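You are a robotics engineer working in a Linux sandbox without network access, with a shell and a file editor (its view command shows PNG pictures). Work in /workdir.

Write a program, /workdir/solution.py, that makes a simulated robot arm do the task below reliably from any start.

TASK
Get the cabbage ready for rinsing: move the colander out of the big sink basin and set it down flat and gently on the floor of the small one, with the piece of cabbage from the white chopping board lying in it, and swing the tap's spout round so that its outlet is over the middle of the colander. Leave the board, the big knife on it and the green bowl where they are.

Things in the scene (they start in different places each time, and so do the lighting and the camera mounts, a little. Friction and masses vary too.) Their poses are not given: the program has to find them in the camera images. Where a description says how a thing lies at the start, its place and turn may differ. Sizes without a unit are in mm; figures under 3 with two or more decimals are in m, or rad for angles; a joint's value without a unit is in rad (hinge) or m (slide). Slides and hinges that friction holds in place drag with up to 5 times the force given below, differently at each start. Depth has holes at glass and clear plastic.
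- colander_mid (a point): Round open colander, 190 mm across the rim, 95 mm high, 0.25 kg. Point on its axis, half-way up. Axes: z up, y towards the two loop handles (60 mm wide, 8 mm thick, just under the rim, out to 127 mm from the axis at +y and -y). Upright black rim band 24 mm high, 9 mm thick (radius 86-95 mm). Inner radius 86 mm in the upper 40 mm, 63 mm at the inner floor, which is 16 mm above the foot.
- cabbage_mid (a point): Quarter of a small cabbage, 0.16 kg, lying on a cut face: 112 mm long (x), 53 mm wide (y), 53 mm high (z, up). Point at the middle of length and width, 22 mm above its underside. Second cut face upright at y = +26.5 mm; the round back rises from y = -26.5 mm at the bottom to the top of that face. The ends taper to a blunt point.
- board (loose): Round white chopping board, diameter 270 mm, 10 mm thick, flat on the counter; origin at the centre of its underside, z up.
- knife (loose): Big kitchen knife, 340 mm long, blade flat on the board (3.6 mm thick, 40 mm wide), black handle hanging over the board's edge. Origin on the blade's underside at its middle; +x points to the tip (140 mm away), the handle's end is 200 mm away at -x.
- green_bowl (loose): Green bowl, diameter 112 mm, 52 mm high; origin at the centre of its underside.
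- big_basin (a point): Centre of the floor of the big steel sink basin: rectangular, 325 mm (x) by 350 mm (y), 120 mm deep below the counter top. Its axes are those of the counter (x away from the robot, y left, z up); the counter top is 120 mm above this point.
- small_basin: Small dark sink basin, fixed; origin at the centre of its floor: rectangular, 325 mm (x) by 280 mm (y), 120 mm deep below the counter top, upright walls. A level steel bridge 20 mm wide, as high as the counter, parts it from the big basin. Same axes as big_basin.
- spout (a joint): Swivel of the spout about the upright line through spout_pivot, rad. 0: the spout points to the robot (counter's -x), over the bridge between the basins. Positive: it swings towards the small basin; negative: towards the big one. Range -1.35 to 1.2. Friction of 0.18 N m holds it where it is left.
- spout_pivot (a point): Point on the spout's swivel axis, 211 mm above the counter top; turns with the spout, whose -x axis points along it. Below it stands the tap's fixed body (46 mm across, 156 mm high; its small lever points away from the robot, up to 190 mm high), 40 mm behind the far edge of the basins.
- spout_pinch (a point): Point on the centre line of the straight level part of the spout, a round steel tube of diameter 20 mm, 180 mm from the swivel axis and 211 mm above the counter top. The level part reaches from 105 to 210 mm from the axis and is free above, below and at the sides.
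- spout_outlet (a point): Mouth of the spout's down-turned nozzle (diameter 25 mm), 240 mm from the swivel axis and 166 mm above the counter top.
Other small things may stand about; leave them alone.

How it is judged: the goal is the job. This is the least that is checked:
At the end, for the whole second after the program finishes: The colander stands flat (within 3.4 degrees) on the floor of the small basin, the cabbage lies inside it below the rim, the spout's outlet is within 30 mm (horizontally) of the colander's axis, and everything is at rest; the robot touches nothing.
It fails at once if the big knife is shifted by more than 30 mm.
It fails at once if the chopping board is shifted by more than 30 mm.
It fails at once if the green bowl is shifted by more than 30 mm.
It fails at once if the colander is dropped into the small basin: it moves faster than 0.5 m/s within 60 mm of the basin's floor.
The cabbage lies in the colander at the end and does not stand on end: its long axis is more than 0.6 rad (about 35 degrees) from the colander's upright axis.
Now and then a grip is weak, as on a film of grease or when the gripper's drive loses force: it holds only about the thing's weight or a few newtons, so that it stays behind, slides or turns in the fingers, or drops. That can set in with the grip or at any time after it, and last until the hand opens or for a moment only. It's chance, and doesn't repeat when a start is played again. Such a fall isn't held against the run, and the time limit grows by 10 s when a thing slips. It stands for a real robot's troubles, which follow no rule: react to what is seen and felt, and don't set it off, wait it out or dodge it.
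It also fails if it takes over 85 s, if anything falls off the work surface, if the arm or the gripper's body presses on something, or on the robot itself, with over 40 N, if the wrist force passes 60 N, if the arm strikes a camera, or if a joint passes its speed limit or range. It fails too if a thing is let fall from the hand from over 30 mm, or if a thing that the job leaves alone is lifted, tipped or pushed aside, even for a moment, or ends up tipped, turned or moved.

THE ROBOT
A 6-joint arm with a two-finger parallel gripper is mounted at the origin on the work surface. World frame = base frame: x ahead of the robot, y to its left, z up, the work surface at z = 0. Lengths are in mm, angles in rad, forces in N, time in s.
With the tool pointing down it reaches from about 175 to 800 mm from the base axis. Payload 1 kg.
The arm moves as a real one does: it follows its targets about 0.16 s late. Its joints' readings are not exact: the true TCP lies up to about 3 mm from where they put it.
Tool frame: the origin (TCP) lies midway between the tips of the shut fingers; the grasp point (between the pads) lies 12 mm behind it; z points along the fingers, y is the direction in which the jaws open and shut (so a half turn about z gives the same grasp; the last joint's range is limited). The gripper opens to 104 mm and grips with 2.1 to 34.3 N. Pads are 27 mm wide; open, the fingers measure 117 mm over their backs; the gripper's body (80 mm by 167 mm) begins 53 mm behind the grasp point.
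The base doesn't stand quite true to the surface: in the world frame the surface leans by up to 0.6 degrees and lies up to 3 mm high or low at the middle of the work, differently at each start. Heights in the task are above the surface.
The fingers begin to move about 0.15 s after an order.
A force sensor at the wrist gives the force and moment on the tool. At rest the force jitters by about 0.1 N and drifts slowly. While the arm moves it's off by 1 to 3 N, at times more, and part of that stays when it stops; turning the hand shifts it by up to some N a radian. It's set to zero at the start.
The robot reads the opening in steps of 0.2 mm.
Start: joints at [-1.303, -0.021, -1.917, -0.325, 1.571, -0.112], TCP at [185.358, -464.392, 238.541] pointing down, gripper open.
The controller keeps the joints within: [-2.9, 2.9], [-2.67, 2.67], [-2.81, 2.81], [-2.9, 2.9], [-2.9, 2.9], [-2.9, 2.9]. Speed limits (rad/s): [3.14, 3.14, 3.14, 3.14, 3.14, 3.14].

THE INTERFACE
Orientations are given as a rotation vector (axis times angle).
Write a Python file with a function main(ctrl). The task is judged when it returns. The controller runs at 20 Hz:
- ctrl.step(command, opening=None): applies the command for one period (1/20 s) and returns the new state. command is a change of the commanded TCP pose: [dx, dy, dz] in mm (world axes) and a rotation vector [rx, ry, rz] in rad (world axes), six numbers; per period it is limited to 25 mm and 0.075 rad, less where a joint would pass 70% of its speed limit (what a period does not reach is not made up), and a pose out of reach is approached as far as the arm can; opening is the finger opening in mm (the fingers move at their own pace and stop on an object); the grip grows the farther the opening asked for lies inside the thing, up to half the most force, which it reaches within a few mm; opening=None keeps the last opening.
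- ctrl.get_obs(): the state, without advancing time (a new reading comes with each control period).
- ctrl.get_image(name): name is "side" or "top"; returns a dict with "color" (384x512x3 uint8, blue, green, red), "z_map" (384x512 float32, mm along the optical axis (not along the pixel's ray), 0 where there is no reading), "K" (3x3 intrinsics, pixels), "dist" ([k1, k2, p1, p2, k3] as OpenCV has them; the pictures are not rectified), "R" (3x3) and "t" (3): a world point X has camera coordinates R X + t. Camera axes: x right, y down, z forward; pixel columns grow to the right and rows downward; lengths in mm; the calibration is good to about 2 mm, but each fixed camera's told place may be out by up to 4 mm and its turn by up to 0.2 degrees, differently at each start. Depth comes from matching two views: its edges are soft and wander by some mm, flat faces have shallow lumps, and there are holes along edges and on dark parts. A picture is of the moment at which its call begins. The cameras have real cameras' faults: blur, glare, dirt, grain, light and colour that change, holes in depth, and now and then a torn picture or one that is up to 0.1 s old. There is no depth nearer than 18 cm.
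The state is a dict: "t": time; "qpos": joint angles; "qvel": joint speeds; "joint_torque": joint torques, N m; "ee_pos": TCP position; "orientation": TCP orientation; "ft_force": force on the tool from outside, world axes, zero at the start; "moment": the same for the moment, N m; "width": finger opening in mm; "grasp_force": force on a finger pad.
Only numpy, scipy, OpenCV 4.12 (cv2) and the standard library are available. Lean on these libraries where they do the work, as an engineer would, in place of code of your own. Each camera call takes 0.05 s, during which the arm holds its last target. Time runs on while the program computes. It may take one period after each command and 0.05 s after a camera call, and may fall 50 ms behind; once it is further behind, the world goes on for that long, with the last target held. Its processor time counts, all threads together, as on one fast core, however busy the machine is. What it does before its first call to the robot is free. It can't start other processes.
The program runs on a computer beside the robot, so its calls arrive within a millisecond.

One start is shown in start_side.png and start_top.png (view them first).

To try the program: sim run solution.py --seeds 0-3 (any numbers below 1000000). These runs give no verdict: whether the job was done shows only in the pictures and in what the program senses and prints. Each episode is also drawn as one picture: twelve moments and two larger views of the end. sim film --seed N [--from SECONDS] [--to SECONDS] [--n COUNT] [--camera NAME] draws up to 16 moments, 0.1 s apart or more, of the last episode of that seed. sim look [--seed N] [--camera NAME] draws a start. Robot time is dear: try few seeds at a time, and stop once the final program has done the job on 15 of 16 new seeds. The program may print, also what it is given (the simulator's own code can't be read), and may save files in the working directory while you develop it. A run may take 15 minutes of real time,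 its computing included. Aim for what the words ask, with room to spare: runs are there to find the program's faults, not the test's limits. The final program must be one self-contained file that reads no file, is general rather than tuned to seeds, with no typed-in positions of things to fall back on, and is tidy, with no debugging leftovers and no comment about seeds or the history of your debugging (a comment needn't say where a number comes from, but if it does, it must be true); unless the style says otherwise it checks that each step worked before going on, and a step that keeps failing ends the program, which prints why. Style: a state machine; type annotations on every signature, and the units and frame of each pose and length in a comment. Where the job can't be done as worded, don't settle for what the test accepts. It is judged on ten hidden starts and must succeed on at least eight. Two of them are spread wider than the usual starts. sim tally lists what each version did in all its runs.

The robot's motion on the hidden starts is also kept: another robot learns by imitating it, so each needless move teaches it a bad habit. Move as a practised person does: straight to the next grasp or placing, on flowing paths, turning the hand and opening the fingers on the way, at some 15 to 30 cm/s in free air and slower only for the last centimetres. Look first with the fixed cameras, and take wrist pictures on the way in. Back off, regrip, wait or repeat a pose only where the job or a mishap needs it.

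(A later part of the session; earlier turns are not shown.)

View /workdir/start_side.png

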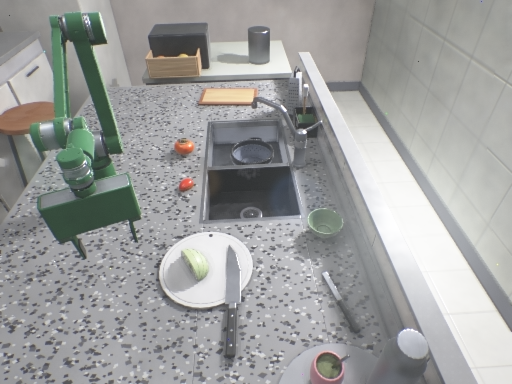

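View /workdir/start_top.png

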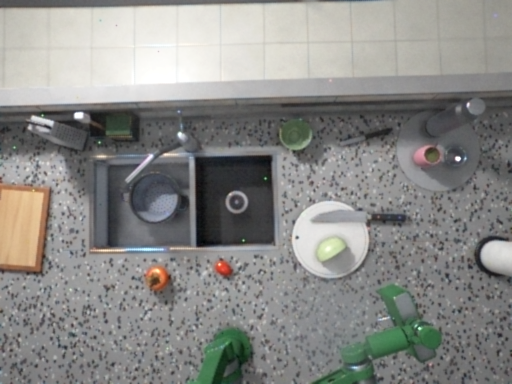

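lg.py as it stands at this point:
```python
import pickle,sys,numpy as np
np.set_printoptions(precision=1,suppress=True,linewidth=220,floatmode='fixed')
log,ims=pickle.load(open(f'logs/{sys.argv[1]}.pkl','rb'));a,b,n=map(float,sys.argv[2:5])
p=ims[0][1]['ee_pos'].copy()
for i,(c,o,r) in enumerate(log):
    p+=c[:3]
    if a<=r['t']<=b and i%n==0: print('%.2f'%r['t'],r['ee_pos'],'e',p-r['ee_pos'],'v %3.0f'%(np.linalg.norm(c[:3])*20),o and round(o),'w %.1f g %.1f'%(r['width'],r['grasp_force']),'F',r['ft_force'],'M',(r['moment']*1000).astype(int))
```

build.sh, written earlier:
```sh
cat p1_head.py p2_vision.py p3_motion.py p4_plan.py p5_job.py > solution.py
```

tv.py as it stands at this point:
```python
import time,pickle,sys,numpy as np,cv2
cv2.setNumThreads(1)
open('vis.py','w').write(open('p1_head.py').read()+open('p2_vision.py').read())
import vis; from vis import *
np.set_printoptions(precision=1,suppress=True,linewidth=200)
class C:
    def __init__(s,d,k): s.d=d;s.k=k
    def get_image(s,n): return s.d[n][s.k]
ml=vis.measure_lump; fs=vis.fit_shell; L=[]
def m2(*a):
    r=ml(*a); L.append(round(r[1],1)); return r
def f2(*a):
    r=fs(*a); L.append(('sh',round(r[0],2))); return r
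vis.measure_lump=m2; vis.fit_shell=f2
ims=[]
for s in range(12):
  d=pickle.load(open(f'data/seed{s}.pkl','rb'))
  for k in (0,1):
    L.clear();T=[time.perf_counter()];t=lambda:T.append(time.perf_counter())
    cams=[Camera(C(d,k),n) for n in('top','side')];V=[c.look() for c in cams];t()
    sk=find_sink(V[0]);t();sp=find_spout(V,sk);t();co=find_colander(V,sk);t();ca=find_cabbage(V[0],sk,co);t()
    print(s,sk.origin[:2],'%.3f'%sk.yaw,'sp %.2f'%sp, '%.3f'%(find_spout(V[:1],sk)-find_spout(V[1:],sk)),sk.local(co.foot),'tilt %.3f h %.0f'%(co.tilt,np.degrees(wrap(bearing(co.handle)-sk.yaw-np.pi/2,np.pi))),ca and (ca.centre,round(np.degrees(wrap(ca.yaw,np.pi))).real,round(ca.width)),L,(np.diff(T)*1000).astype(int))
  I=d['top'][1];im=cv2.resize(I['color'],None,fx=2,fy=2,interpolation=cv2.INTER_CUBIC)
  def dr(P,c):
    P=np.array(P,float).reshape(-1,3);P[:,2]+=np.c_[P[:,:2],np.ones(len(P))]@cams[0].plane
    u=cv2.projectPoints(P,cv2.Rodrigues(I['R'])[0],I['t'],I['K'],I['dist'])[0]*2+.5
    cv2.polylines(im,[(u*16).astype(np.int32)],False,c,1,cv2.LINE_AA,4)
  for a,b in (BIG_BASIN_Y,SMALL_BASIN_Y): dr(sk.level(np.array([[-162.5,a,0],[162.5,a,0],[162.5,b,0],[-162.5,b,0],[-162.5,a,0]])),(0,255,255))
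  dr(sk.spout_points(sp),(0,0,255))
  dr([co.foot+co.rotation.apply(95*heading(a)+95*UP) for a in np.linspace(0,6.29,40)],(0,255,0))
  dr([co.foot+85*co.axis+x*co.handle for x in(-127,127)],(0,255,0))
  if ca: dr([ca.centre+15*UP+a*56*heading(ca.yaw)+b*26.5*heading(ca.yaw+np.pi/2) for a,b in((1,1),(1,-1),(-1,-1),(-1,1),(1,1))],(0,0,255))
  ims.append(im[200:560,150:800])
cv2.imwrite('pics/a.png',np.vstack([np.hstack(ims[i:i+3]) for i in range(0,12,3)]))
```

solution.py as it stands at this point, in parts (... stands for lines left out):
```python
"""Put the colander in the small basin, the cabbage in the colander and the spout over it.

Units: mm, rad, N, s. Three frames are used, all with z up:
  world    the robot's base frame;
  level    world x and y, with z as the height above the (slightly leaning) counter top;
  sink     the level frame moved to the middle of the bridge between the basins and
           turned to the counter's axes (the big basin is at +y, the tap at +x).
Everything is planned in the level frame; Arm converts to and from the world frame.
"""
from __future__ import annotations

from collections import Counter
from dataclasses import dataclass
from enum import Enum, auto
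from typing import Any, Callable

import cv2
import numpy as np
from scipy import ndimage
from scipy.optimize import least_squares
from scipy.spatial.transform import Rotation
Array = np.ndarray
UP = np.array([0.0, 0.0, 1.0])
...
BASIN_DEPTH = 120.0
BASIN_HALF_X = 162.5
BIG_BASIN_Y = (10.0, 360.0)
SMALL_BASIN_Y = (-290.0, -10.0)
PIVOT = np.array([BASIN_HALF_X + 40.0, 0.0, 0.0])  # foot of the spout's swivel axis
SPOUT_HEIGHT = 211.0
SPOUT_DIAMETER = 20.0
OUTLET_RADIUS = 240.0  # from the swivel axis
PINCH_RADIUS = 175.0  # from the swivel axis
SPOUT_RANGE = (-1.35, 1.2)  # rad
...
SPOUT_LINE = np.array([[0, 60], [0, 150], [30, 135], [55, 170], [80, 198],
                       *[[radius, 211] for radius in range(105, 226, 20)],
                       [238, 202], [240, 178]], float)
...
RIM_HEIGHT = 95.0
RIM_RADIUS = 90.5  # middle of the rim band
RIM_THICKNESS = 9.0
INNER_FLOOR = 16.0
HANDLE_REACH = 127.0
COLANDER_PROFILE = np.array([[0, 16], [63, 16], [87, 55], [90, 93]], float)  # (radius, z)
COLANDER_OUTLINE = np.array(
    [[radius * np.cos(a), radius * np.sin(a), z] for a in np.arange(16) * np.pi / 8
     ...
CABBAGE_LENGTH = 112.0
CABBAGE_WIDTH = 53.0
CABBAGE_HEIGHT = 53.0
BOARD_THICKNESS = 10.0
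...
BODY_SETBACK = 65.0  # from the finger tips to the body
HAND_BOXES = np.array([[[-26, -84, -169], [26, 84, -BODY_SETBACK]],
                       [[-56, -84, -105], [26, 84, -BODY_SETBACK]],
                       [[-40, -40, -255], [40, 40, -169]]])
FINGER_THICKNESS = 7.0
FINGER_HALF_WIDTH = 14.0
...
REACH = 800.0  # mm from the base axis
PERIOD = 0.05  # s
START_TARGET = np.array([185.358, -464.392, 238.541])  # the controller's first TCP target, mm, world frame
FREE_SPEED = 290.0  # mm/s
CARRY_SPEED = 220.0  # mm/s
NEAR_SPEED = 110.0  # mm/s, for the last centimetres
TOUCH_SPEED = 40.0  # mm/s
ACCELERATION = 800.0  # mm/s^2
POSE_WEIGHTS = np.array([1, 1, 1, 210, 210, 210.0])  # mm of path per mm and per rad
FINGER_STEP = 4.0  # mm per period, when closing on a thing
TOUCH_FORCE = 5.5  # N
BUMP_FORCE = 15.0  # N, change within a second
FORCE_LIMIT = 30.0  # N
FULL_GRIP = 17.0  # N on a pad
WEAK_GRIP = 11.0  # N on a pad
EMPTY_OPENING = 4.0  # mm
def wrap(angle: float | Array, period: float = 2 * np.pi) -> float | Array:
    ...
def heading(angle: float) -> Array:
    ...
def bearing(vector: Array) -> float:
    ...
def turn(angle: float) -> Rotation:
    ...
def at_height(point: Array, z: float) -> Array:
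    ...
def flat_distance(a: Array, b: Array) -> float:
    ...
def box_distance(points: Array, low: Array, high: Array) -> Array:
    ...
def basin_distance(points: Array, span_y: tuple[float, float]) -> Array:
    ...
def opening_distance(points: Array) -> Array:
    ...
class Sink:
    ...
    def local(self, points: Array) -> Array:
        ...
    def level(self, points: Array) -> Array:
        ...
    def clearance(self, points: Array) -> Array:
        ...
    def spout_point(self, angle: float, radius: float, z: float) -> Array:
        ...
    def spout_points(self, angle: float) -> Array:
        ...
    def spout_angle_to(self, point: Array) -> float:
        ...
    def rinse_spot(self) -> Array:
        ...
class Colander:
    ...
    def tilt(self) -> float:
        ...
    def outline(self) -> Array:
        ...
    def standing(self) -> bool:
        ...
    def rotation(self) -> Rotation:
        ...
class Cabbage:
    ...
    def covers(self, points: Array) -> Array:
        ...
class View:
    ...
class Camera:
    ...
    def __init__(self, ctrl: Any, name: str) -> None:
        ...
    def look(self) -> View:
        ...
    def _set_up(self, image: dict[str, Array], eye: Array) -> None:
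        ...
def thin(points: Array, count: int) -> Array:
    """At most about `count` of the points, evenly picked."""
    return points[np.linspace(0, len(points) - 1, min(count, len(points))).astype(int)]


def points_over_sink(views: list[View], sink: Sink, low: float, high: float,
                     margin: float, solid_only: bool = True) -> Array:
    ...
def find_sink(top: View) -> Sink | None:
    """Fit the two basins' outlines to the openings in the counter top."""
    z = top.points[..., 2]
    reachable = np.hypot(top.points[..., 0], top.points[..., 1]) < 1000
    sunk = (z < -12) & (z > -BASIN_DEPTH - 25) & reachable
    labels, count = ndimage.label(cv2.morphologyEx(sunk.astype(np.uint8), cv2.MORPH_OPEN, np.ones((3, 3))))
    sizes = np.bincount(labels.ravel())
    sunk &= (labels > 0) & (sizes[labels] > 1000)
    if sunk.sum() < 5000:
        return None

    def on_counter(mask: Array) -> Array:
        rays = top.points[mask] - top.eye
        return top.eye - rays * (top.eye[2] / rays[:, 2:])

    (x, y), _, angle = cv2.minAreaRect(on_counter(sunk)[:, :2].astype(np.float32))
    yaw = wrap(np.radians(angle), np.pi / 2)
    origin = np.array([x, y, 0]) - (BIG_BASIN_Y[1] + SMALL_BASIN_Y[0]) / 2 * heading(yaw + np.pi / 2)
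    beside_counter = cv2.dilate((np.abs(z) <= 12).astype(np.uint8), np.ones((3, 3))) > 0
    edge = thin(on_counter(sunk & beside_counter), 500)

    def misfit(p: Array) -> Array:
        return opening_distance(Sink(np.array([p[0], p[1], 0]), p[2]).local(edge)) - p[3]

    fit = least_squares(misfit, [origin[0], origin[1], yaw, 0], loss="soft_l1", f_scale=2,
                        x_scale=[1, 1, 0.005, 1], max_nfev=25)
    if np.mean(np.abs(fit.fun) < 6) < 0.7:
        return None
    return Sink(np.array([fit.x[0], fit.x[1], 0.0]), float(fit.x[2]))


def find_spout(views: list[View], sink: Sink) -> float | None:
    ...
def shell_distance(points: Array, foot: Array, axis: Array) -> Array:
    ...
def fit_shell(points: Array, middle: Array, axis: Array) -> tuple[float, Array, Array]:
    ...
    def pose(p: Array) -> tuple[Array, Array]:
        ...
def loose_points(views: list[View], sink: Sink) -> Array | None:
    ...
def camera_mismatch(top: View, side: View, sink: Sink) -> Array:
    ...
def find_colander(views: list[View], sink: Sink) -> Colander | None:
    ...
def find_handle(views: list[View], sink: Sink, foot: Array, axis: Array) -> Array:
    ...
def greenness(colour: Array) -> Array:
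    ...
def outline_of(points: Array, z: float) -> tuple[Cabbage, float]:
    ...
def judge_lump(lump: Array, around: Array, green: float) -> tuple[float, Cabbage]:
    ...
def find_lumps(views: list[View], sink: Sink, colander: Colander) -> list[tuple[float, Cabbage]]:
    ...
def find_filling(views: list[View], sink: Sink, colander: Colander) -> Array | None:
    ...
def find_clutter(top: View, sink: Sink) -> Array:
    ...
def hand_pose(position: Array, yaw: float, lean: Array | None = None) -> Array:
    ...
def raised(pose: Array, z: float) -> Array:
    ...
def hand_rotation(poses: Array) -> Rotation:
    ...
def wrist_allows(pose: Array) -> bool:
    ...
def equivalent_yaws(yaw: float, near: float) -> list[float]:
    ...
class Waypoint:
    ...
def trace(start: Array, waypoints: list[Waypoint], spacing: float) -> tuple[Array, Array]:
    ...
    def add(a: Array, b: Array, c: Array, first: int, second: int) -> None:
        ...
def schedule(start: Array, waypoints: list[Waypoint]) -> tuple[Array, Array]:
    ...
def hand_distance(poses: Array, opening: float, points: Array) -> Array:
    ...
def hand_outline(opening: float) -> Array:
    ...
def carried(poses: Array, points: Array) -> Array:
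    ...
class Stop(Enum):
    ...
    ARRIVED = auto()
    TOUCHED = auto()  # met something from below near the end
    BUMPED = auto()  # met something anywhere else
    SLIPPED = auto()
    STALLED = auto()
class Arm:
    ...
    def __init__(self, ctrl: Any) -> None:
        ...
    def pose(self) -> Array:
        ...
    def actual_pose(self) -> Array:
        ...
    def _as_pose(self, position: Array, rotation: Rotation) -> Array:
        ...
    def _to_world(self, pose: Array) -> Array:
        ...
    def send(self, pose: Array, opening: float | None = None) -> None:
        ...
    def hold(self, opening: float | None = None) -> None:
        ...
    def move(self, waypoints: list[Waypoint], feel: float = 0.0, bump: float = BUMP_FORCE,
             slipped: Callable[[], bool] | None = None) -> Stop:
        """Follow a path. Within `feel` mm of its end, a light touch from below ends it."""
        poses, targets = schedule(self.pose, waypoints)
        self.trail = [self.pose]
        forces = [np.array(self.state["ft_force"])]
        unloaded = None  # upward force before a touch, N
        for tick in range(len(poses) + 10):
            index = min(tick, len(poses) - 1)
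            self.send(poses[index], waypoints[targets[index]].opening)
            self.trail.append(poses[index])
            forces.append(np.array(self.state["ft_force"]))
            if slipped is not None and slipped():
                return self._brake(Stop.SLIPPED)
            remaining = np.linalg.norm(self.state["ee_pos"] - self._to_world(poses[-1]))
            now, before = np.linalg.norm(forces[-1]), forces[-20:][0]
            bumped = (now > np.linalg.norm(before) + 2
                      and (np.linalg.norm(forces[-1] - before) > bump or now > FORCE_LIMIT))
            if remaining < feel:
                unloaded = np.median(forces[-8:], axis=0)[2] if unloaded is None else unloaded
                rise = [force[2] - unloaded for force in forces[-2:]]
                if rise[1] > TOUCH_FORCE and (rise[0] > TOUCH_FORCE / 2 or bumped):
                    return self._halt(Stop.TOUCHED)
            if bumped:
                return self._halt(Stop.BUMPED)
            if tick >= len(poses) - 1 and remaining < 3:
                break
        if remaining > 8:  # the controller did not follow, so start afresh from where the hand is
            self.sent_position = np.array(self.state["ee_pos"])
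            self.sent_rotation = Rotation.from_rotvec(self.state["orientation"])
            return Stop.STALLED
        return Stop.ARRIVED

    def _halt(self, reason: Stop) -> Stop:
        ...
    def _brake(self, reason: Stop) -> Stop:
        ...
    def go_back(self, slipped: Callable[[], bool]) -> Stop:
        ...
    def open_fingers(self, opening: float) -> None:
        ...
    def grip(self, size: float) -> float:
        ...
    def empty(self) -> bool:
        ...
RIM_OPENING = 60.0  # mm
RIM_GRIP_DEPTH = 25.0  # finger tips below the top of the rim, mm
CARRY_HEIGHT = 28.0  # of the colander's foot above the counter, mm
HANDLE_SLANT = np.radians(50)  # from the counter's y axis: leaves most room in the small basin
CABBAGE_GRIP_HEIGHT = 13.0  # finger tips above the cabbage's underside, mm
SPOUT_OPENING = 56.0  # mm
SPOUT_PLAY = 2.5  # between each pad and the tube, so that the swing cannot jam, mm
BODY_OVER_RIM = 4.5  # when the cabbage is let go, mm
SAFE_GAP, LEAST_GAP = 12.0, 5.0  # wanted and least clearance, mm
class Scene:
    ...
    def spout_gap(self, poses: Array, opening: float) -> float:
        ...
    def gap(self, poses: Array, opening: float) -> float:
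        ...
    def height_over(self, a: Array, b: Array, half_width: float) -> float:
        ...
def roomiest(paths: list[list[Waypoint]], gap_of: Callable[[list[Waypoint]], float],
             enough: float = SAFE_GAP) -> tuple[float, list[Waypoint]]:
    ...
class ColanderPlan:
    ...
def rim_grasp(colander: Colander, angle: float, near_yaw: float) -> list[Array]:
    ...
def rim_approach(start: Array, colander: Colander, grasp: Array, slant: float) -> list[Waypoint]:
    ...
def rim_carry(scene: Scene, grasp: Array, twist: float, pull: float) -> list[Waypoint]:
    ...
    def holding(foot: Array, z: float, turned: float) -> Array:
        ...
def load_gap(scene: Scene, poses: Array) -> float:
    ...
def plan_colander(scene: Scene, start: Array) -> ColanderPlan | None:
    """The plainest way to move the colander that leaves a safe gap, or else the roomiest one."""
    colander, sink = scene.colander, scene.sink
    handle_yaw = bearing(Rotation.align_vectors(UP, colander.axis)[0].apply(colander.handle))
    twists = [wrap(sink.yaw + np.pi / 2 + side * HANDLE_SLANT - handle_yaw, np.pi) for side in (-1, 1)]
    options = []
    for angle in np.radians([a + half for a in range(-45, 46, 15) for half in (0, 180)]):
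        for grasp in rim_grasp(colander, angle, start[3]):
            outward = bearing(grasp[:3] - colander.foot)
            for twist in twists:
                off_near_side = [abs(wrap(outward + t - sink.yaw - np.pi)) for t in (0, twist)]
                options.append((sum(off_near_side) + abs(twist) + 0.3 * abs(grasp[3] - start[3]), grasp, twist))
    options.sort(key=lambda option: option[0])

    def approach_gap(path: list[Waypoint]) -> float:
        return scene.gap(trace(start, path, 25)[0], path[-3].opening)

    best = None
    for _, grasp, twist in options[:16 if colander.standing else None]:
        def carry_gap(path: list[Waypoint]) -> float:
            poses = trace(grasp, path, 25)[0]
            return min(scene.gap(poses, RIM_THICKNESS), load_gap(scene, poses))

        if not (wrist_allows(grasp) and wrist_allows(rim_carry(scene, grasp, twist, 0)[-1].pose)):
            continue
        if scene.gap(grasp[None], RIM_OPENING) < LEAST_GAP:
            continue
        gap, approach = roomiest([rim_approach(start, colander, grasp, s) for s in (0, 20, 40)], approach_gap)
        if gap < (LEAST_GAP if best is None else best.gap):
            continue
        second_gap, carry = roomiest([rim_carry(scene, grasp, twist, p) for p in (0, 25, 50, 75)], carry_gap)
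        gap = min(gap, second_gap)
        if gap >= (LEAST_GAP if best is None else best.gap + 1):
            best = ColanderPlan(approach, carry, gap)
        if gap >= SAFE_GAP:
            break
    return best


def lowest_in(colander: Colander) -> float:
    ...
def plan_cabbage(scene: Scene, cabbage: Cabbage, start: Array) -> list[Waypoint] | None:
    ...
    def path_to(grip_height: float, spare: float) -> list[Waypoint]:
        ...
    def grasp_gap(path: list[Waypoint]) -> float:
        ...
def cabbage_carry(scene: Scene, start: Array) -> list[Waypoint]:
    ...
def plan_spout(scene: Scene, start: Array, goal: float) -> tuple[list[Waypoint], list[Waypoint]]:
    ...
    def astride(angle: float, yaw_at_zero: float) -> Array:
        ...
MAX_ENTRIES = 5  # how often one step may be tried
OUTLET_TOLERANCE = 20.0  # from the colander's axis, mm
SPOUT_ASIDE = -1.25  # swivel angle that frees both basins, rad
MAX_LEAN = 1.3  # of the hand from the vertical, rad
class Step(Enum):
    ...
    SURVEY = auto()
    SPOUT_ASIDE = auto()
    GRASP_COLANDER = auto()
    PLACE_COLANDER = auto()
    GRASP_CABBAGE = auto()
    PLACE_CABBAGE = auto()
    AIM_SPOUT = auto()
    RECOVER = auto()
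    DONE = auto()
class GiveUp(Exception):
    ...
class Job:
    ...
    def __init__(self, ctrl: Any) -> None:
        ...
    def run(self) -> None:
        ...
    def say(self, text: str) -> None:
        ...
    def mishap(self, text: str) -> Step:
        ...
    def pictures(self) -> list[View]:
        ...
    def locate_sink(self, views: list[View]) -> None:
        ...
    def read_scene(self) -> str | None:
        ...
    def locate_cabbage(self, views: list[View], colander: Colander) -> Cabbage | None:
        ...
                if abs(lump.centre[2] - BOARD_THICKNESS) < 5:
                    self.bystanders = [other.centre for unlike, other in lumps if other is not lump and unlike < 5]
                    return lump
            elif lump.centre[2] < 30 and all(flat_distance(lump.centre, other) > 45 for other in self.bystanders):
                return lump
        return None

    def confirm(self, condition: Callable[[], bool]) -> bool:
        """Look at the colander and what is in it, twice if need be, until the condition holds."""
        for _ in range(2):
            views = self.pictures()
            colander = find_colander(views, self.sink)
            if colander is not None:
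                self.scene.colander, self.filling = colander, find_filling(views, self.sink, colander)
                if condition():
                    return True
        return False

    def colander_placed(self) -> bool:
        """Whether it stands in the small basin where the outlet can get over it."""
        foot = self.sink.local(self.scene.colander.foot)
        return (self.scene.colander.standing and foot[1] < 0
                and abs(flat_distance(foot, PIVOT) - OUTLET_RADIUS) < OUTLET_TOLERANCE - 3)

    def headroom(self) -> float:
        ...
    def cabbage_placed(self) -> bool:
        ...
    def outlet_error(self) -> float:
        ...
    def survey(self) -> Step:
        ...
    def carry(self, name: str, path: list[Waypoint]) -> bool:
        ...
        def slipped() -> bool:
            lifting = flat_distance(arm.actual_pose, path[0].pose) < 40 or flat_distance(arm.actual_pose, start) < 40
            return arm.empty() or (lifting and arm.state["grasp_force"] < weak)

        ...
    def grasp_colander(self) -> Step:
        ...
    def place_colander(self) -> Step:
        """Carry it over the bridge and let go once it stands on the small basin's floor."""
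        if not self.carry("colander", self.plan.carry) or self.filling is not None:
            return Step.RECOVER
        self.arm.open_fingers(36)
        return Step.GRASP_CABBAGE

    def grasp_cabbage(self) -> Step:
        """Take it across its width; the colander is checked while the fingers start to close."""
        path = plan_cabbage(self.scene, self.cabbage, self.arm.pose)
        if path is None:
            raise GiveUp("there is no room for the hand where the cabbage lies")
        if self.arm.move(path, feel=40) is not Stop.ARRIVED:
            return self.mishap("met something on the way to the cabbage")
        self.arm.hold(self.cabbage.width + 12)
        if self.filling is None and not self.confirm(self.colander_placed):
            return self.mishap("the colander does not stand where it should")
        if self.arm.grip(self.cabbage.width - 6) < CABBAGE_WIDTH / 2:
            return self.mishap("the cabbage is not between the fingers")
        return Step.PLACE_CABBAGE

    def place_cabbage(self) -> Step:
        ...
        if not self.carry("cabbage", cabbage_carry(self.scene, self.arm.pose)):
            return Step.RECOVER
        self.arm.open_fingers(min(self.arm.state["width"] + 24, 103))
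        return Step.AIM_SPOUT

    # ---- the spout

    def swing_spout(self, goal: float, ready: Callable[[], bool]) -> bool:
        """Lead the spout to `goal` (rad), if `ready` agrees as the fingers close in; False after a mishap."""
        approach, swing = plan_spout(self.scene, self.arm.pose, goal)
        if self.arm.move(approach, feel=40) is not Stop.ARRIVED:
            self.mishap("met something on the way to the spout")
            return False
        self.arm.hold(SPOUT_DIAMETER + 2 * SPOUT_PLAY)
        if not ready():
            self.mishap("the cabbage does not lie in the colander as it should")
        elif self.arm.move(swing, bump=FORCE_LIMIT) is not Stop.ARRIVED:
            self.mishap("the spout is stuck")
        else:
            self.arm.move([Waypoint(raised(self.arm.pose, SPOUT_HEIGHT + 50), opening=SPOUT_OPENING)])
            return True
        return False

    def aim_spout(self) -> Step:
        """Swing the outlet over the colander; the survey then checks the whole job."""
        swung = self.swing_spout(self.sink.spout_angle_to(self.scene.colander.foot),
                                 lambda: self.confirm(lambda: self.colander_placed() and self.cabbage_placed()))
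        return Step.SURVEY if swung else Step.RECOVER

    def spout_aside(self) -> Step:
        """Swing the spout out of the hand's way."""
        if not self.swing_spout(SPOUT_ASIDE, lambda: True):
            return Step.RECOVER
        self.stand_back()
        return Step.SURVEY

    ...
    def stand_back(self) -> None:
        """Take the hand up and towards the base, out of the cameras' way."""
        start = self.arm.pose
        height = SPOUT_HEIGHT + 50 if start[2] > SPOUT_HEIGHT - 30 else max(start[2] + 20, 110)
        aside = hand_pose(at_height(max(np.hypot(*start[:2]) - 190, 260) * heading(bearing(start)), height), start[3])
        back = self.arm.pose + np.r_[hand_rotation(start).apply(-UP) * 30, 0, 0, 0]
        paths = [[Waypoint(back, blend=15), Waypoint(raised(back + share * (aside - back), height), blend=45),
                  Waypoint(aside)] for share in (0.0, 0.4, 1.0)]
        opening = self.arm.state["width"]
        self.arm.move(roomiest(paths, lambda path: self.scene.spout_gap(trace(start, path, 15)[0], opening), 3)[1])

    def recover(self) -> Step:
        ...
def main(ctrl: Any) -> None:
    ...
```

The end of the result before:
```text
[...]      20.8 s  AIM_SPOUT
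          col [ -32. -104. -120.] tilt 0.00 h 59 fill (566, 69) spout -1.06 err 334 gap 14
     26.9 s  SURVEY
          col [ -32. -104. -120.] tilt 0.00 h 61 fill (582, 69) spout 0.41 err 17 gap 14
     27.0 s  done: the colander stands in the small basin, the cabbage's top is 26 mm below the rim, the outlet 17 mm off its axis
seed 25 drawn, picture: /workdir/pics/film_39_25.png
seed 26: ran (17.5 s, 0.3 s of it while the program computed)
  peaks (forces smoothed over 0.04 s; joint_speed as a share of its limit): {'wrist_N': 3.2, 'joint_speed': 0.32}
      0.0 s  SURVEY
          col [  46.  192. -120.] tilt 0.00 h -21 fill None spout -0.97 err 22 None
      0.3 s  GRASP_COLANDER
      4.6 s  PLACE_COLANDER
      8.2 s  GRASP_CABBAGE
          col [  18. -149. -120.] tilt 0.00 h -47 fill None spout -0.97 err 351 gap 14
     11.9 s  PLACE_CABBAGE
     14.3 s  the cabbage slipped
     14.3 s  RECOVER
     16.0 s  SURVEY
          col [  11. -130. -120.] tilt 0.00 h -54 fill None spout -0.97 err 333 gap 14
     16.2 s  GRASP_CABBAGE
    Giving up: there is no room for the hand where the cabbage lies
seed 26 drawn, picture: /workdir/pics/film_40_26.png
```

```bash
cd /workdir; python3 lg.py 23 19.3 22 2; echo; python3 lg.py 25 4.3 5.2 1
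```

View /workdir/pics/film_40_26.png

```text
19.44 [621.7 242.9 198.7] e [-2.9  1.4 -3.8] v  34 None w 28.2 g 0.0 F [-0.6  1.1  0.3] M [  5 -18  43]
19.54 [621.6 242.6 198.4] e [-8.2 -3.2 -3.6] v  85 None w 25.4 g 2.8 F [5.8 3.2 0.3] M [  325 -1045    74]
19.64 [617.8 239.2 198.4] e [-13.2  -8.1  -3.5] v 133 None w 25.2 g 2.9 F [6.1 3.0 0.1] M [  308 -1065    64]
19.74 [610.8 232.4 198.4] e [-17.3 -13.9  -3.5] v 178 None w 25.0 g 2.9 F [ 5.5  3.7 -0.6] M [  308 -1121    82]
19.84 [601.2 221.8 198.3] e [-18.4 -17.9  -3.4] v 181 None w 25.0 g 2.9 F [ 4.8  3.5 -0.8] M [  283 -1195    84]
19.94 [591.0 208.3 198.3] e [-17.2 -20.1  -3.3] v 181 None w 25.0 g 2.8 F [ 7.0  3.9 -1.0] M [  266 -1299    69]
20.04 [581.4 194.4 198.5] e [-14.9 -22.6  -3.4] v 181 None w 25.0 g 2.7 F [ 5.1  4.8 -1.9] M [  373 -1243    77]
20.14 [573.0 179.8 198.8] e [-12.1 -25.2  -3.7] v 181 None w 25.0 g 2.7 F [ 4.4  6.3 -1.0] M [  452 -1232    89]
20.24 [565.9 165.8 199.1] e [ -8.9 -28.9  -3.9] v 181 None w 25.0 g 2.6 F [3.2 5.7 0.1] M [  557 -1122    77]
20.34 [561.2 148.9 199.2] e [ -6.1 -29.9  -3.9] v 181 None w 25.0 g 2.6 F [ 3.9  6.2 -0.9] M [  674 -1107    64]
20.44 [558.2 131.9 199.3] e [ -3.3 -30.9  -3.9] v 181 None w 25.0 g 2.5 F [3.2 7.8 0.3] M [ 753 -993   55]
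20.54 [557.1 114.6 199.4] e [ -0.4 -31.6  -3.8] v 181 None w 25.0 g 2.5 F [1.6 7.7 1.3] M [ 823 -901   38]
20.64 [558.0  97.3 199.4] e [  2.3 -32.0  -3.8] v 181 None w 25.0 g 2.4 F [1.1 8.5 0.8] M [ 908 -812   25]
20.74 [560.4  80.2 199.5] e [  5.3 -32.1  -3.8] v 181 None w 25.0 g 2.4 F [0.3 9.8 0.2] M [ 984 -728   23]
20.84 [564.3  63.4 199.6] e [  8.6 -31.9  -3.8] v 181 None w 25.0 g 2.4 F [-1.6  8.9  0.8] M [1039 -617   28]
20.94 [570.3  46.9 199.7] e [ 10.7 -30.1  -3.8] v 158 None w 25.0 g 2.5 F [-4.1  8.9  3.0] M [1014 -209   62]
21.04 [577.7  31.5 199.9] e [ 10.1 -24.7  -3.9] v 109 None w 25.0 g 2.5 F [-5.5  8.2  3.0] M [967   0  73]
21.14 [584.7  19.5 200.0] e [  7.3 -18.7  -4.0] v  61 None w 25.0 g 2.4 F [-6.2  8.1  3.0] M [969 -10  68]
21.24 [590.1  11.7 200.1] e [  3.4 -12.9  -4.1] v  15 None w 25.0 g 2.3 F [-6.1  7.9  2.2] M [1020  -74   55]
21.34 [592.9   7.9 200.2] e [ 0.6 -9.1 -4.2] v   0 None w 25.0 g 2.3 F [-5.6  8.3  3.1] M [1054 -102   55]
21.44 [593.9   6.7 200.2] e [-0.4 -7.8 -4.2] v   0 None w 25.0 g 2.3 F [-5.8  8.2  2.9] M [1054  -63   47]
21.54 [594.1   6.4 200.2] e [-0.7 -7.5 -4.2] v   0 None w 25.0 g 2.3 F [-5.9  8.2  2.8] M [1047  -47   48]
21.64 [594.2   6.3 200.2] e [-0.7 -7.5 -4.2] v   0 None w 25.0 g 2.3 F [-6.0  8.3  3.2] M [1044  -40   44]
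21.74 [594.2   6.3 200.2] e [-0.7 -7.5 -4.2] v   0 None w 25.0 g 2.3 F [-6.2  8.6  2.9] M [1038  -38   48]
21.84 [594.2   6.3 200.2] e [-0.7 -7.5 -4.2] v   0 50 w 25.0 g 2.3 F [-6.2  8.3  2.9] M [1053  -36   50]
21.94 [593.5   2.4 199.4] e [-0.1 -3.5 -3.4] v   0 50 w 31.3 g 0.0 F [-6.3  1.6 -0.3] M [  1 -20 135]

4.31 [423.7 262.0 -46.8] e [-1.6  1.3 -3.6] v   0 7 w 28.9 g 0.0 F [-0.3  0.3  0.3] M [-9  0 -3]
4.36 [423.8 261.9 -46.9] e [-1.7  1.4 -3.5] v   0 3 w 19.8 g 0.0 F [-0.4  0.1  0.7] M [  0   2 -13]
4.41 [423.9 261.8 -46.9] e [-1.8  1.5 -3.5] v   0 0.0 w 14.2 g 0.0 F [-0.3  0.2  0.2] M [-6 -2 -4]
4.46 [424.2 261.6 -46.9] e [-2.1  1.7 -3.6] v   0 0.0 w 9.6 g 0.1 F [0.2 0.7 0.6] M [ 22 -46  -3]
4.51 [424.2 261.7 -46.9] e [-2.1  1.6 -3.5] v   0 0.0 w 7.3 g 17.1 F [-0.3  0.6  1.1] M [ 33  50 -49]
4.56 [424.3 261.6 -46.9] e [-2.2  1.7 -3.5] v   0 0.0 w 7.3 g 17.1 F [-0.1  0.4  0.9] M [-66 141 -52]
4.61 [424.3 261.6 -46.9] e [-2.2  1.7 -3.5] v   0 0.0 w 7.3 g 17.1 F [0.2 0.2 0.2] M [-34  73  -8]
4.66 [424.3 261.6 -46.9] e [-2.2  1.7 -2.1] v  27 None w 7.3 g 17.1 F [ 0.2  0.5 -0.1] M [-28  56   0]
4.71 [424.2 261.7 -46.9] e [-2.1  1.6  0.4] v  52 None w 7.3 g 10.2 F [0.1 0.1 0.5] M [-9 44 -6]
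4.76 [424.1 261.4 -46.8] e [-2.0  1.9  0.3] v   0 None w 7.3 g 8.0 F [ 0.0  0.3 -0.7] M [32 82 -4]
4.81 [424.2 261.3 -45.9] e [-2.1  2.0 -0.6] v   0 None w 7.3 g 7.8 F [-0.5  0.1 -0.4] M [ 21 150 -10]
4.86 [424.4 261.5 -44.9] e [-2.3  1.8 -1.5] v   0 None w 7.3 g 7.7 F [-0.1  0.3 -0.2] M [  3 115  -9]
4.91 [424.4 261.7 -44.2] e [-2.3  1.6 -3.1] v  16 None w 7.3 g 7.7 F [ 0.0  0.4 -0.3] M [-17  63   0]
4.96 [424.5 261.8 -43.9] e [-2.4  1.5 -4.6] v  23 None w 7.3 g 7.7 F [-0.1  0.3 -0.3] M [-1 59  2]
5.01 [424.5 261.8 -43.9] e [-2.4  1.5 -5.7] v  23 None w 7.3 g 7.7 F [ 0.2  0.3 -0.0] M [25 58  4]
5.06 [424.5 261.9 -43.9] e [-2.4  1.4 -6.5] v  16 None w 7.3 g 7.7 F [-0.8 -0.2  0.6] M [-31 194  -3]
5.11 [424.6 262.2 -44.2] e [-2.5  1.1 -6.3] v   0 None w 7.3 g 7.7 F [-0.4  0.3  1.1] M [ 21 115   3]
5.16 [424.6 262.1 -44.8] e [-2.5  1.2 -5.6] v   0 32 w 7.3 g 7.7 F [-0.5  0.1  1.1] M [ 25 111   0]
```

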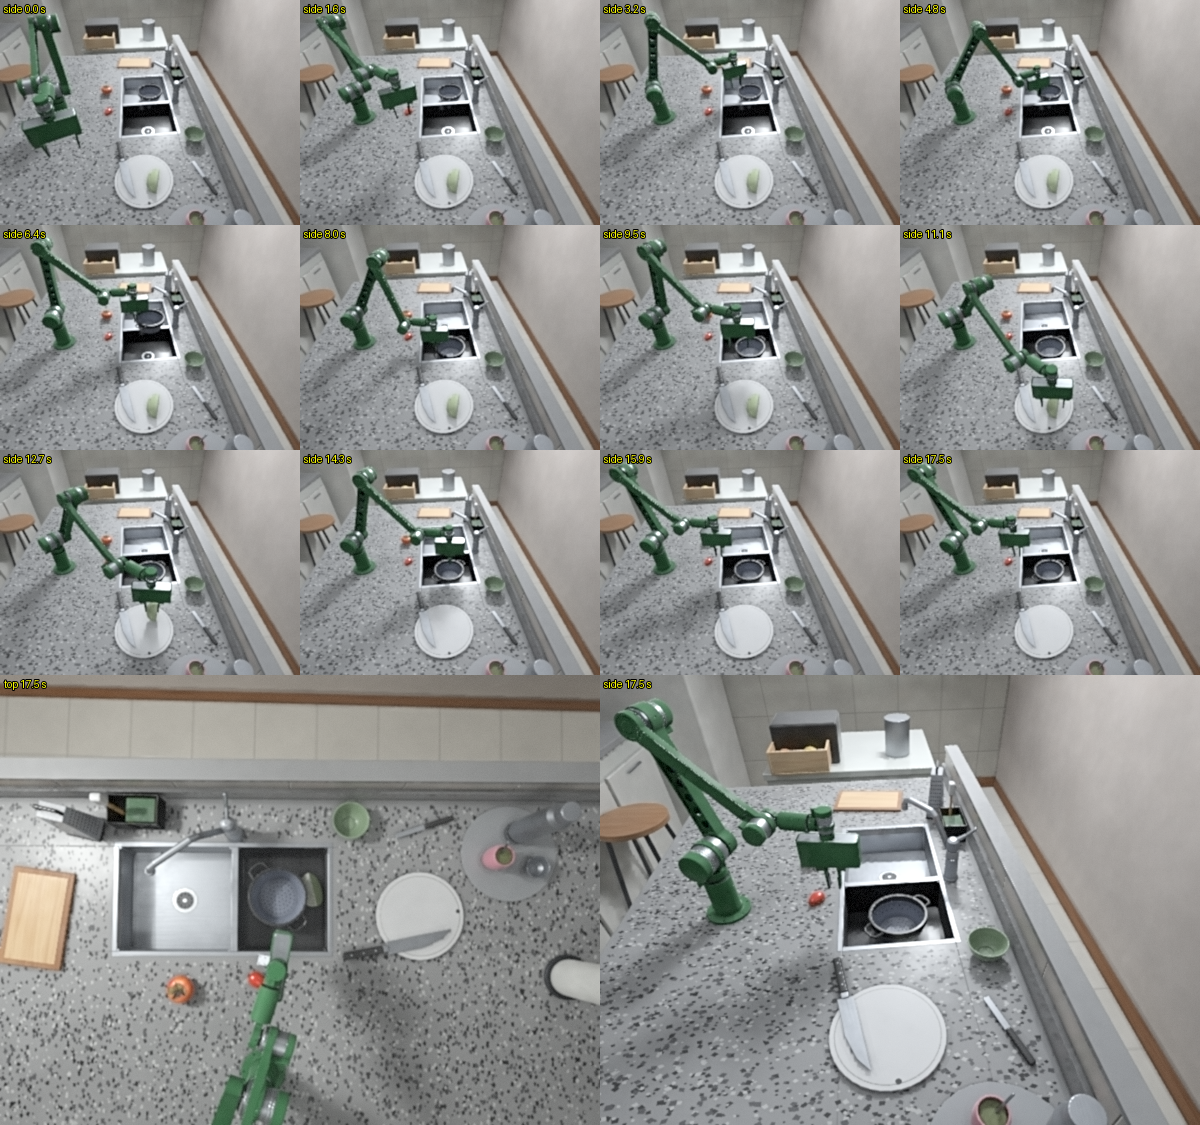

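```bash
cd /workdir; python3 - <<'E'
from ed import rep
rep('p3_motion.py','if remaining > 8:','if remaining > 15:',
'''            self.send(poses[index], waypoints[targets[index]].opening)
''','''            previous = np.array(self.state["ee_pos"])
            self.send(poses[index], waypoints[targets[index]].opening)
''','''            if tick >= len(poses) - 1 and remaining < 3:
''','''            at_rest = tick > len(poses) + 2 and np.linalg.norm(self.state["ee_pos"] - previous) < 0.3
            if at_rest or (tick >= len(poses) - 1 and remaining < 3):
''')
rep('p5_job.py','OUTLET_TOLERANCE - 3','OUTLET_TOLERANCE - 5',
'''        back = self.arm.pose + np''','''        back = start + np''',
'''    def confirm(self, condition: Callable[[], bool]) -> bool:
        """Look at the colander and what is in it, twice if need be, until the condition holds."""''','''    def confirm(self, with_cabbage: bool) -> bool:
        """Look, twice if need be, whether the colander is in place and, if asked, the cabbage too."""''',
'if condition():','if self.colander_placed() and (not with_cabbage or self.cabbage_placed()):',
'self.confirm(self.colander_placed)','self.confirm(with_cabbage=False)',
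'''    def swing_spout(self, goal: float, ready: Callable[[], bool]) -> bool:
        """Lead the spout to `goal` (rad), if `ready` agrees as the fingers close in; False after a mishap."""''','''    def swing_spout(self, goal: float, check_cabbage: bool) -> bool:
        """Lead the spout to `goal` (rad); False after a mishap. Any check is made as the fingers close in."""''',
'if not ready():','if check_cabbage and not self.confirm(with_cabbage=True):',
'''(self.sink.spout_angle_to(self.scene.colander.foot),
                                 lambda: self.confirm(lambda: self.colander_placed() and self.cabbage_placed()))''','(self.sink.spout_angle_to(self.scene.colander.foot), check_cabbage=True)',
'SPOUT_ASIDE, lambda: True','SPOUT_ASIDE, check_cabbage=False',
'''        if not self.carry("colander", self.plan.carry) or self.filling is not None:
            return Step.RECOVER
''','''        if not self.carry("colander", self.plan.carry):
            return Step.RECOVER
        if self.filling is not None:  # the cabbage came along, so see afresh how it lies
            return Step.RECOVER
''',
'''        aside = hand_pose(at_height(max(np.hypot(*start[:2]) - 190, 260) * heading(bearing(start)), height), start[3])
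''','''        radius = max(np.hypot(*start[:2]) - 190, 260)
        aside = hand_pose(at_height(radius * heading(bearing(start)), height), start[3])
''',
'''            lifting = flat_distance(arm.actual_pose, path[0].pose) < 40 or flat_distance(arm.actual_pose, start) < 40
''','''            lifting = min(flat_distance(arm.actual_pose, place) for place in (start, path[0].pose)) < 40
''')
rep('p4_plan.py','''    best = None
    for _, grasp, twist in options[:16 if colander.standing else None]:
        def carry_gap(path: list[Waypoint]) -> float:
            poses = trace(grasp, path, 25)[0]
            return min(scene.gap(poses, RIM_THICKNESS), load_gap(scene, poses))

''','''    def carry_gap(grasp: Array, path: list[Waypoint]) -> float:
        poses = trace(grasp, path, 25)[0]
        return min(scene.gap(poses, RIM_THICKNESS), load_gap(scene, poses))

    best = None
    for _, grasp, twist in options[:16] if colander.standing else options:
''','''for p in (0, 25, 50, 75)], carry_gap)''','''for p in (0, 25, 50, 75)],
                                     partial(carry_gap, grasp))''')
rep('p1_head.py','from typing','from functools import partial\nfrom typing','''Everything is planned in the level frame; Arm converts to and from the world frame.
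''','''Everything is planned in the level frame; Arm converts to and from the world frame.

The job is a state machine (see Job). Without mishaps it runs
  SURVEY, GRASP_COLANDER, PLACE_COLANDER, GRASP_CABBAGE, PLACE_CABBAGE, AIM_SPOUT, SURVEY, DONE.
A mishap leads through RECOVER to SURVEY, which picks up whatever is left to do.
''')
rep('p2_vision.py','labels, count = ndimage','labels, _ = ndimage','''    """At most about `count`''','''    """At most `count`''')
E
sh build.sh; awk 'length>120{print FILENAME": "FNR}' solution.py; wc -l solution.py; python3 - <<'E'
import ast,re
src=open('solution.py').read();t=ast.parse(src)
for n in ast.walk(t):
    if isinstance(n,ast.FunctionDef):
        if n.returns is None or any(a.annotation is None and a.arg!='self' for a in n.args.args): print('annot',n.name)
        if len(re.findall(r'\b'+n.name+r'\b',src))<2: print('unused',n.name)
for c in set(re.findall(r'^([A-Z_]+) =',src,re.M)):
    if len(re.findall(r'\b'+c+r'\b',src))<2: print('unused',c)
E
sed -n '/^class Arm/,/^# ---.*planning/p' solution.py; sim run solution.py --seeds 100-107 | grep -v -e printed
```

```text
1250 solution.py
unused main
class Arm:
    """Streams hand poses to the controller and watches the wrist force and the grip."""

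    def __init__(self, ctrl: Any) -> None:
        self.ctrl = ctrl
        self.state: dict[str, Any] = ctrl.get_obs()
        self.plane = np.zeros(3)  # counter top in the world frame: z = plane . (x, y, 1), mm
        self.sent_position = START_TARGET.copy()  # world frame, mm
        self.sent_rotation = Rotation.from_rotvec(self.state["orientation"])
        self.yaw = bearing(self.sent_rotation.apply([1.0, 0, 0]))  # of the last pose sent, rad
        self.trail: list[Array] = []  # hand poses of the last move

    @property
    def pose(self) -> Array:
        """The hand pose last sent."""
        return self._as_pose(self.sent_position, self.sent_rotation)

    @property
    def actual_pose(self) -> Array:
        """The hand pose that the joints report."""
        return self._as_pose(self.state["ee_pos"], Rotation.from_rotvec(self.state["orientation"]))

    def _as_pose(self, position: Array, rotation: Rotation) -> Array:
        lean = Rotation.align_vectors(rotation.apply(-UP), UP)[0]
        yaw = self.yaw + wrap(bearing((lean.inv() * rotation).apply([1.0, 0, 0])) - self.yaw)
        return hand_pose(position - self.plane @ [*position[:2], 1] * UP, yaw, lean.as_rotvec())

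    def _to_world(self, pose: Array) -> Array:
        return pose[:3] + self.plane @ [*pose[:2], 1] * UP

    def send(self, pose: Array, opening: float | None = None) -> None:
        """One control period towards a hand pose, in a step that the controller does not cut."""
        shift = self._to_world(pose) - self.sent_position
        twist = (hand_rotation(pose) * self.sent_rotation.inv()).as_rotvec()
        share = 1 / max(1, np.linalg.norm(shift) / 20, np.linalg.norm(twist) / 0.072)
        self.state = self.ctrl.step(np.r_[shift, twist] * share, opening)
        self.sent_position = self.sent_position + shift * share
        self.sent_rotation = Rotation.from_rotvec(twist * share) * self.sent_rotation
        self.yaw = pose[3]

    def hold(self, opening: float | None = None) -> None:
        """One control period at the same target."""
        self.state = self.ctrl.step(np.zeros(6), opening)

    def move(self, waypoints: list[Waypoint], feel: float = 0.0, bump: float = BUMP_FORCE,
             slipped: Callable[[], bool] | None = None) -> Stop:
        """Follow a path. Within `feel` mm of its end, a light touch from below ends it."""
        poses, targets = schedule(self.pose, waypoints)
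        self.trail = [self.pose]
        forces = [np.array(self.state["ft_force"])]
        unloaded = None  # upward force before a touch, N
        for tick in range(len(poses) + 10):
            index = min(tick, len(poses) - 1)
            previous = np.array(self.state["ee_pos"])
            self.send(poses[index], waypoints[targets[index]].opening)
            self.trail.append(poses[index])
            forces.append(np.array(self.state["ft_force"]))
            if slipped is not None and slipped():
                return self._brake(Stop.SLIPPED)
            remaining = np.linalg.norm(self.state["ee_pos"] - self._to_world(poses[-1]))
            now, before = np.linalg.norm(forces[-1]), forces[-20:][0]
            bumped = (now > np.linalg.norm(before) + 2
                      and (np.linalg.norm(forces[-1] - before) > bump or now > FORCE_LIMIT))
            if remaining < feel:
                unloaded = np.median(forces[-8:], axis=0)[2] if unloaded is None else unloaded
                rise = [force[2] - unloaded for force in forces[-2:]]
                if rise[1] > TOUCH_FORCE and (rise[0] > TOUCH_FORCE / 2 or bumped):
                    return self._halt(Stop.TOUCHED)
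            if bumped:
                return self._halt(Stop.BUMPED)
            at_rest = tick > len(poses) + 2 and np.linalg.norm(self.state["ee_pos"] - previous) < 0.3
            if at_rest or (tick >= len(poses) - 1 and remaining < 3):
                break
        if remaining > 15:  # the controller did not follow, so start afresh from where the hand is
            self.sent_position = np.array(self.state["ee_pos"])
            self.sent_rotation = Rotation.from_rotvec(self.state["orientation"])
            return Stop.STALLED
        return Stop.ARRIVED

    def _halt(self, reason: Stop) -> Stop:
        """Take the target back to where the hand is."""
        here = self.actual_pose
        for _ in range(3):
            self.send(here)
        return reason

    def _brake(self, reason: Stop) -> Stop:
        """Let the hand catch up with its target."""
        for _ in range(3):
            self.hold()
        return reason

    def go_back(self, slipped: Callable[[], bool]) -> Stop:
        """Return along the last move to where it began, or to a touch shortly before."""
        nearest = np.argmin(np.linalg.norm(np.array(self.trail)[:, :3] - self.pose[:3], axis=1))
        home = self.trail[0]
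        way = [Waypoint(pose, CARRY_SPEED, 20) for pose in self.trail[nearest::-3][1:]
               if np.linalg.norm(pose[:3] - home[:3]) > 12]
        return self.move([*way, Waypoint(home, TOUCH_SPEED)], feel=40, slipped=slipped)

    def open_fingers(self, opening: float) -> None:
        """Open the fingers to about `opening` mm."""
        for _ in range(20):
            self.hold(opening)
            if self.state["width"] > opening - 8:
                break

    def grip(self, size: float) -> float:
        """Close on a thing `size` mm wide, slowly for the last part; gives the opening reached (mm)."""
        opening, settled = min(size + 18, self.state["width"]), 0
        for _ in range(50):
            before = self.state["width"]
            if self.state["grasp_force"] > WEAK_GRIP:
                opening = 0.0
            elif before < opening + 45:
                opening = max(opening - FINGER_STEP, 0.0)
            self.hold(opening)
            settled = settled + 1 if opening == 0 and abs(self.state["width"] - before) < 0.3 else 0
            if settled >= 2:
                break
        return float(self.state["width"])

    def empty(self) -> bool:
        """Whether the closed fingers have nothing between them."""
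        return self.state["width"] < EMPTY_OPENING


# ---------------------------------------------------------------------------- planning
seed 100: ran (28.47 s, 0.17 s of it while the program computed)
  peaks (forces smoothed over 0.04 s; joint_speed as a share of its limit): {'wrist_N': 3.66, 'joint_speed': 0.44}
      0.0 s  SURVEY
      0.2 s  GRASP_COLANDER
      4.9 s  PLACE_COLANDER
      5.1 s  the colander slipped
      5.3 s  RECOVER
      7.2 s  SURVEY
      7.3 s  GRASP_COLANDER
      9.6 s  PLACE_COLANDER
     13.6 s  GRASP_CABBAGE
     17.3 s  PLACE_CABBAGE
     21.1 s  AIM_SPOUT
     27.1 s  SURVEY
     27.2 s  done: the colander stands in the small basin, the cabbage's top is 26 mm below the rim, the outlet 6 mm off its axis
seed 101: ran (23.73 s, 0.13 s of it while the program computed)
  peaks (forces smoothed over 0.04 s; joint_speed as a share of its limit): {'wrist_N': 4.89, 'joint_speed': 0.44}
      0.0 s  SURVEY
      0.2 s  GRASP_COLANDER
      4.7 s  PLACE_COLANDER
      8.4 s  GRASP_CABBAGE
     12.4 s  PLACE_CABBAGE
     15.8 s  AIM_SPOUT
     22.3 s  SURVEY
     22.4 s  done: the colander stands in the small basin, the cabbage's top is 27 mm below the rim, the outlet 4 mm off its axis
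seed 102: ran (24.18 s, 0.18 s of it while the program computed)
  peaks (forces smoothed over 0.04 s; joint_speed as a share of its limit): {'wrist_N': 4.99, 'joint_speed': 0.5}
      0.0 s  SURVEY
      0.3 s  GRASP_COLANDER
      4.9 s  PLACE_COLANDER
      9.1 s  GRASP_CABBAGE
     12.8 s  PLACE_CABBAGE
     16.3 s  AIM_SPOUT
     22.8 s  SURVEY
     22.9 s  done: the colander stands in the small basin, the cabbage's top is 25 mm below the rim, the outlet 4 mm off its axis
seed 103: ran (26.48 s, 0.28 s of it while the program computed)
  peaks (forces smoothed over 0.04 s; joint_speed as a share of its limit): {'wrist_N': 5.79, 'joint_speed': 0.45}
      0.0 s  SURVEY
      0.3 s  GRASP_COLANDER
      4.9 s  PLACE_COLANDER
      8.9 s  GRASP_CABBAGE
     11.7 s  PLACE_CABBAGE
     11.9 s  the cabbage slipped
     12.1 s  RECOVER
     13.9 s  SURVEY
     14.0 s  GRASP_CABBAGE
     16.3 s  PLACE_CABBAGE
     19.2 s  AIM_SPOUT
     25.1 s  SURVEY
     25.2 s  done: the colander stands in the small basin, the cabbage's top is 29 mm below the rim, the outlet 8 mm off its axis
seed 104: ran (22.79 s, 0.09 s of it while the program computed)
  peaks (forces smoothed over 0.04 s; joint_speed as a share of its limit): {'wrist_N': 5.23, 'joint_speed': 0.43}
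      0.0 s  SURVEY
      0.2 s  GRASP_COLANDER
      4.7 s  PLACE_COLANDER
      8.4 s  GRASP_CABBAGE
     12.1 s  PLACE_CABBAGE
     15.5 s  AIM_SPOUT
     21.4 s  SURVEY
     21.5 s  done: the colander stands in the small basin, the cabbage's top is 27 mm below the rim, the outlet 8 mm off its axis
seed 105: ran (23.74 s, 0.19 s of it while the program computed)
  peaks (forces smoothed over 0.04 s; joint_speed as a share of its limit): {'wrist_N': 3.68, 'joint_speed': 0.46}
      0.0 s  SURVEY
      0.3 s  GRASP_COLANDER
      4.9 s  PLACE_COLANDER
      9.0 s  GRASP_CABBAGE
     12.5 s  PLACE_CABBAGE
     16.3 s  AIM_SPOUT
     22.3 s  SURVEY
     22.4 s  done: the colander stands in the small basin, the cabbage's top is 24 mm below the rim, the outlet 9 mm off its axis
seed 106: ran (22.38 s, 0.18 s of it while the program computed)
  peaks (forces smoothed over 0.04 s; joint_speed as a share of its limit): {'wrist_N': 4.59, 'joint_speed': 0.43}
      0.0 s  SURVEY
      0.3 s  GRASP_COLANDER
      4.5 s  PLACE_COLANDER
      8.0 s  GRASP_CABBAGE
     11.5 s  PLACE_CABBAGE
     14.8 s  AIM_SPOUT
     21.0 s  SURVEY
     21.1 s  done: the colander stands in the small basin, the cabbage's top is 25 mm below the rim, the outlet 7 mm off its axis
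seed 107: ran (23.1 s, 0.15 s of it while the program computed)
  peaks (forces smoothed over 0.04 s; joint_speed as a share of its limit): {'wrist_N': 5.21, 'joint_speed': 0.44}
      0.0 s  SURVEY
      0.2 s  GRASP_COLANDER
      4.7 s  PLACE_COLANDER
      8.3 s  GRASP_CABBAGE
     11.7 s  PLACE_CABBAGE
     15.2 s  AIM_SPOUT
     21.7 s  SURVEY
     21.8 s  done: the colander stands in the small basin, the cabbage's top is 28 mm below the rim, the outlet 5 mm off its axis
seed 100 drawn, picture: /workdir/pics/film_48_100.png
seed 101 drawn, picture: /workdir/pics/film_48_101.png
seed 102 drawn, picture: /workdir/pics/film_48_102.png
seed 103 drawn, picture: /workdir/pics/film_48_103.png
seed 104 drawn, picture: /workdir/pics/film_48_104.png
seed 105 drawn, picture: /workdir/pics/film_48_105.png
seed 106 drawn, picture: /workdir/pics/film_48_106.png
seed 107 drawn, picture: /workdir/pics/film_48_107.png
8 run
```

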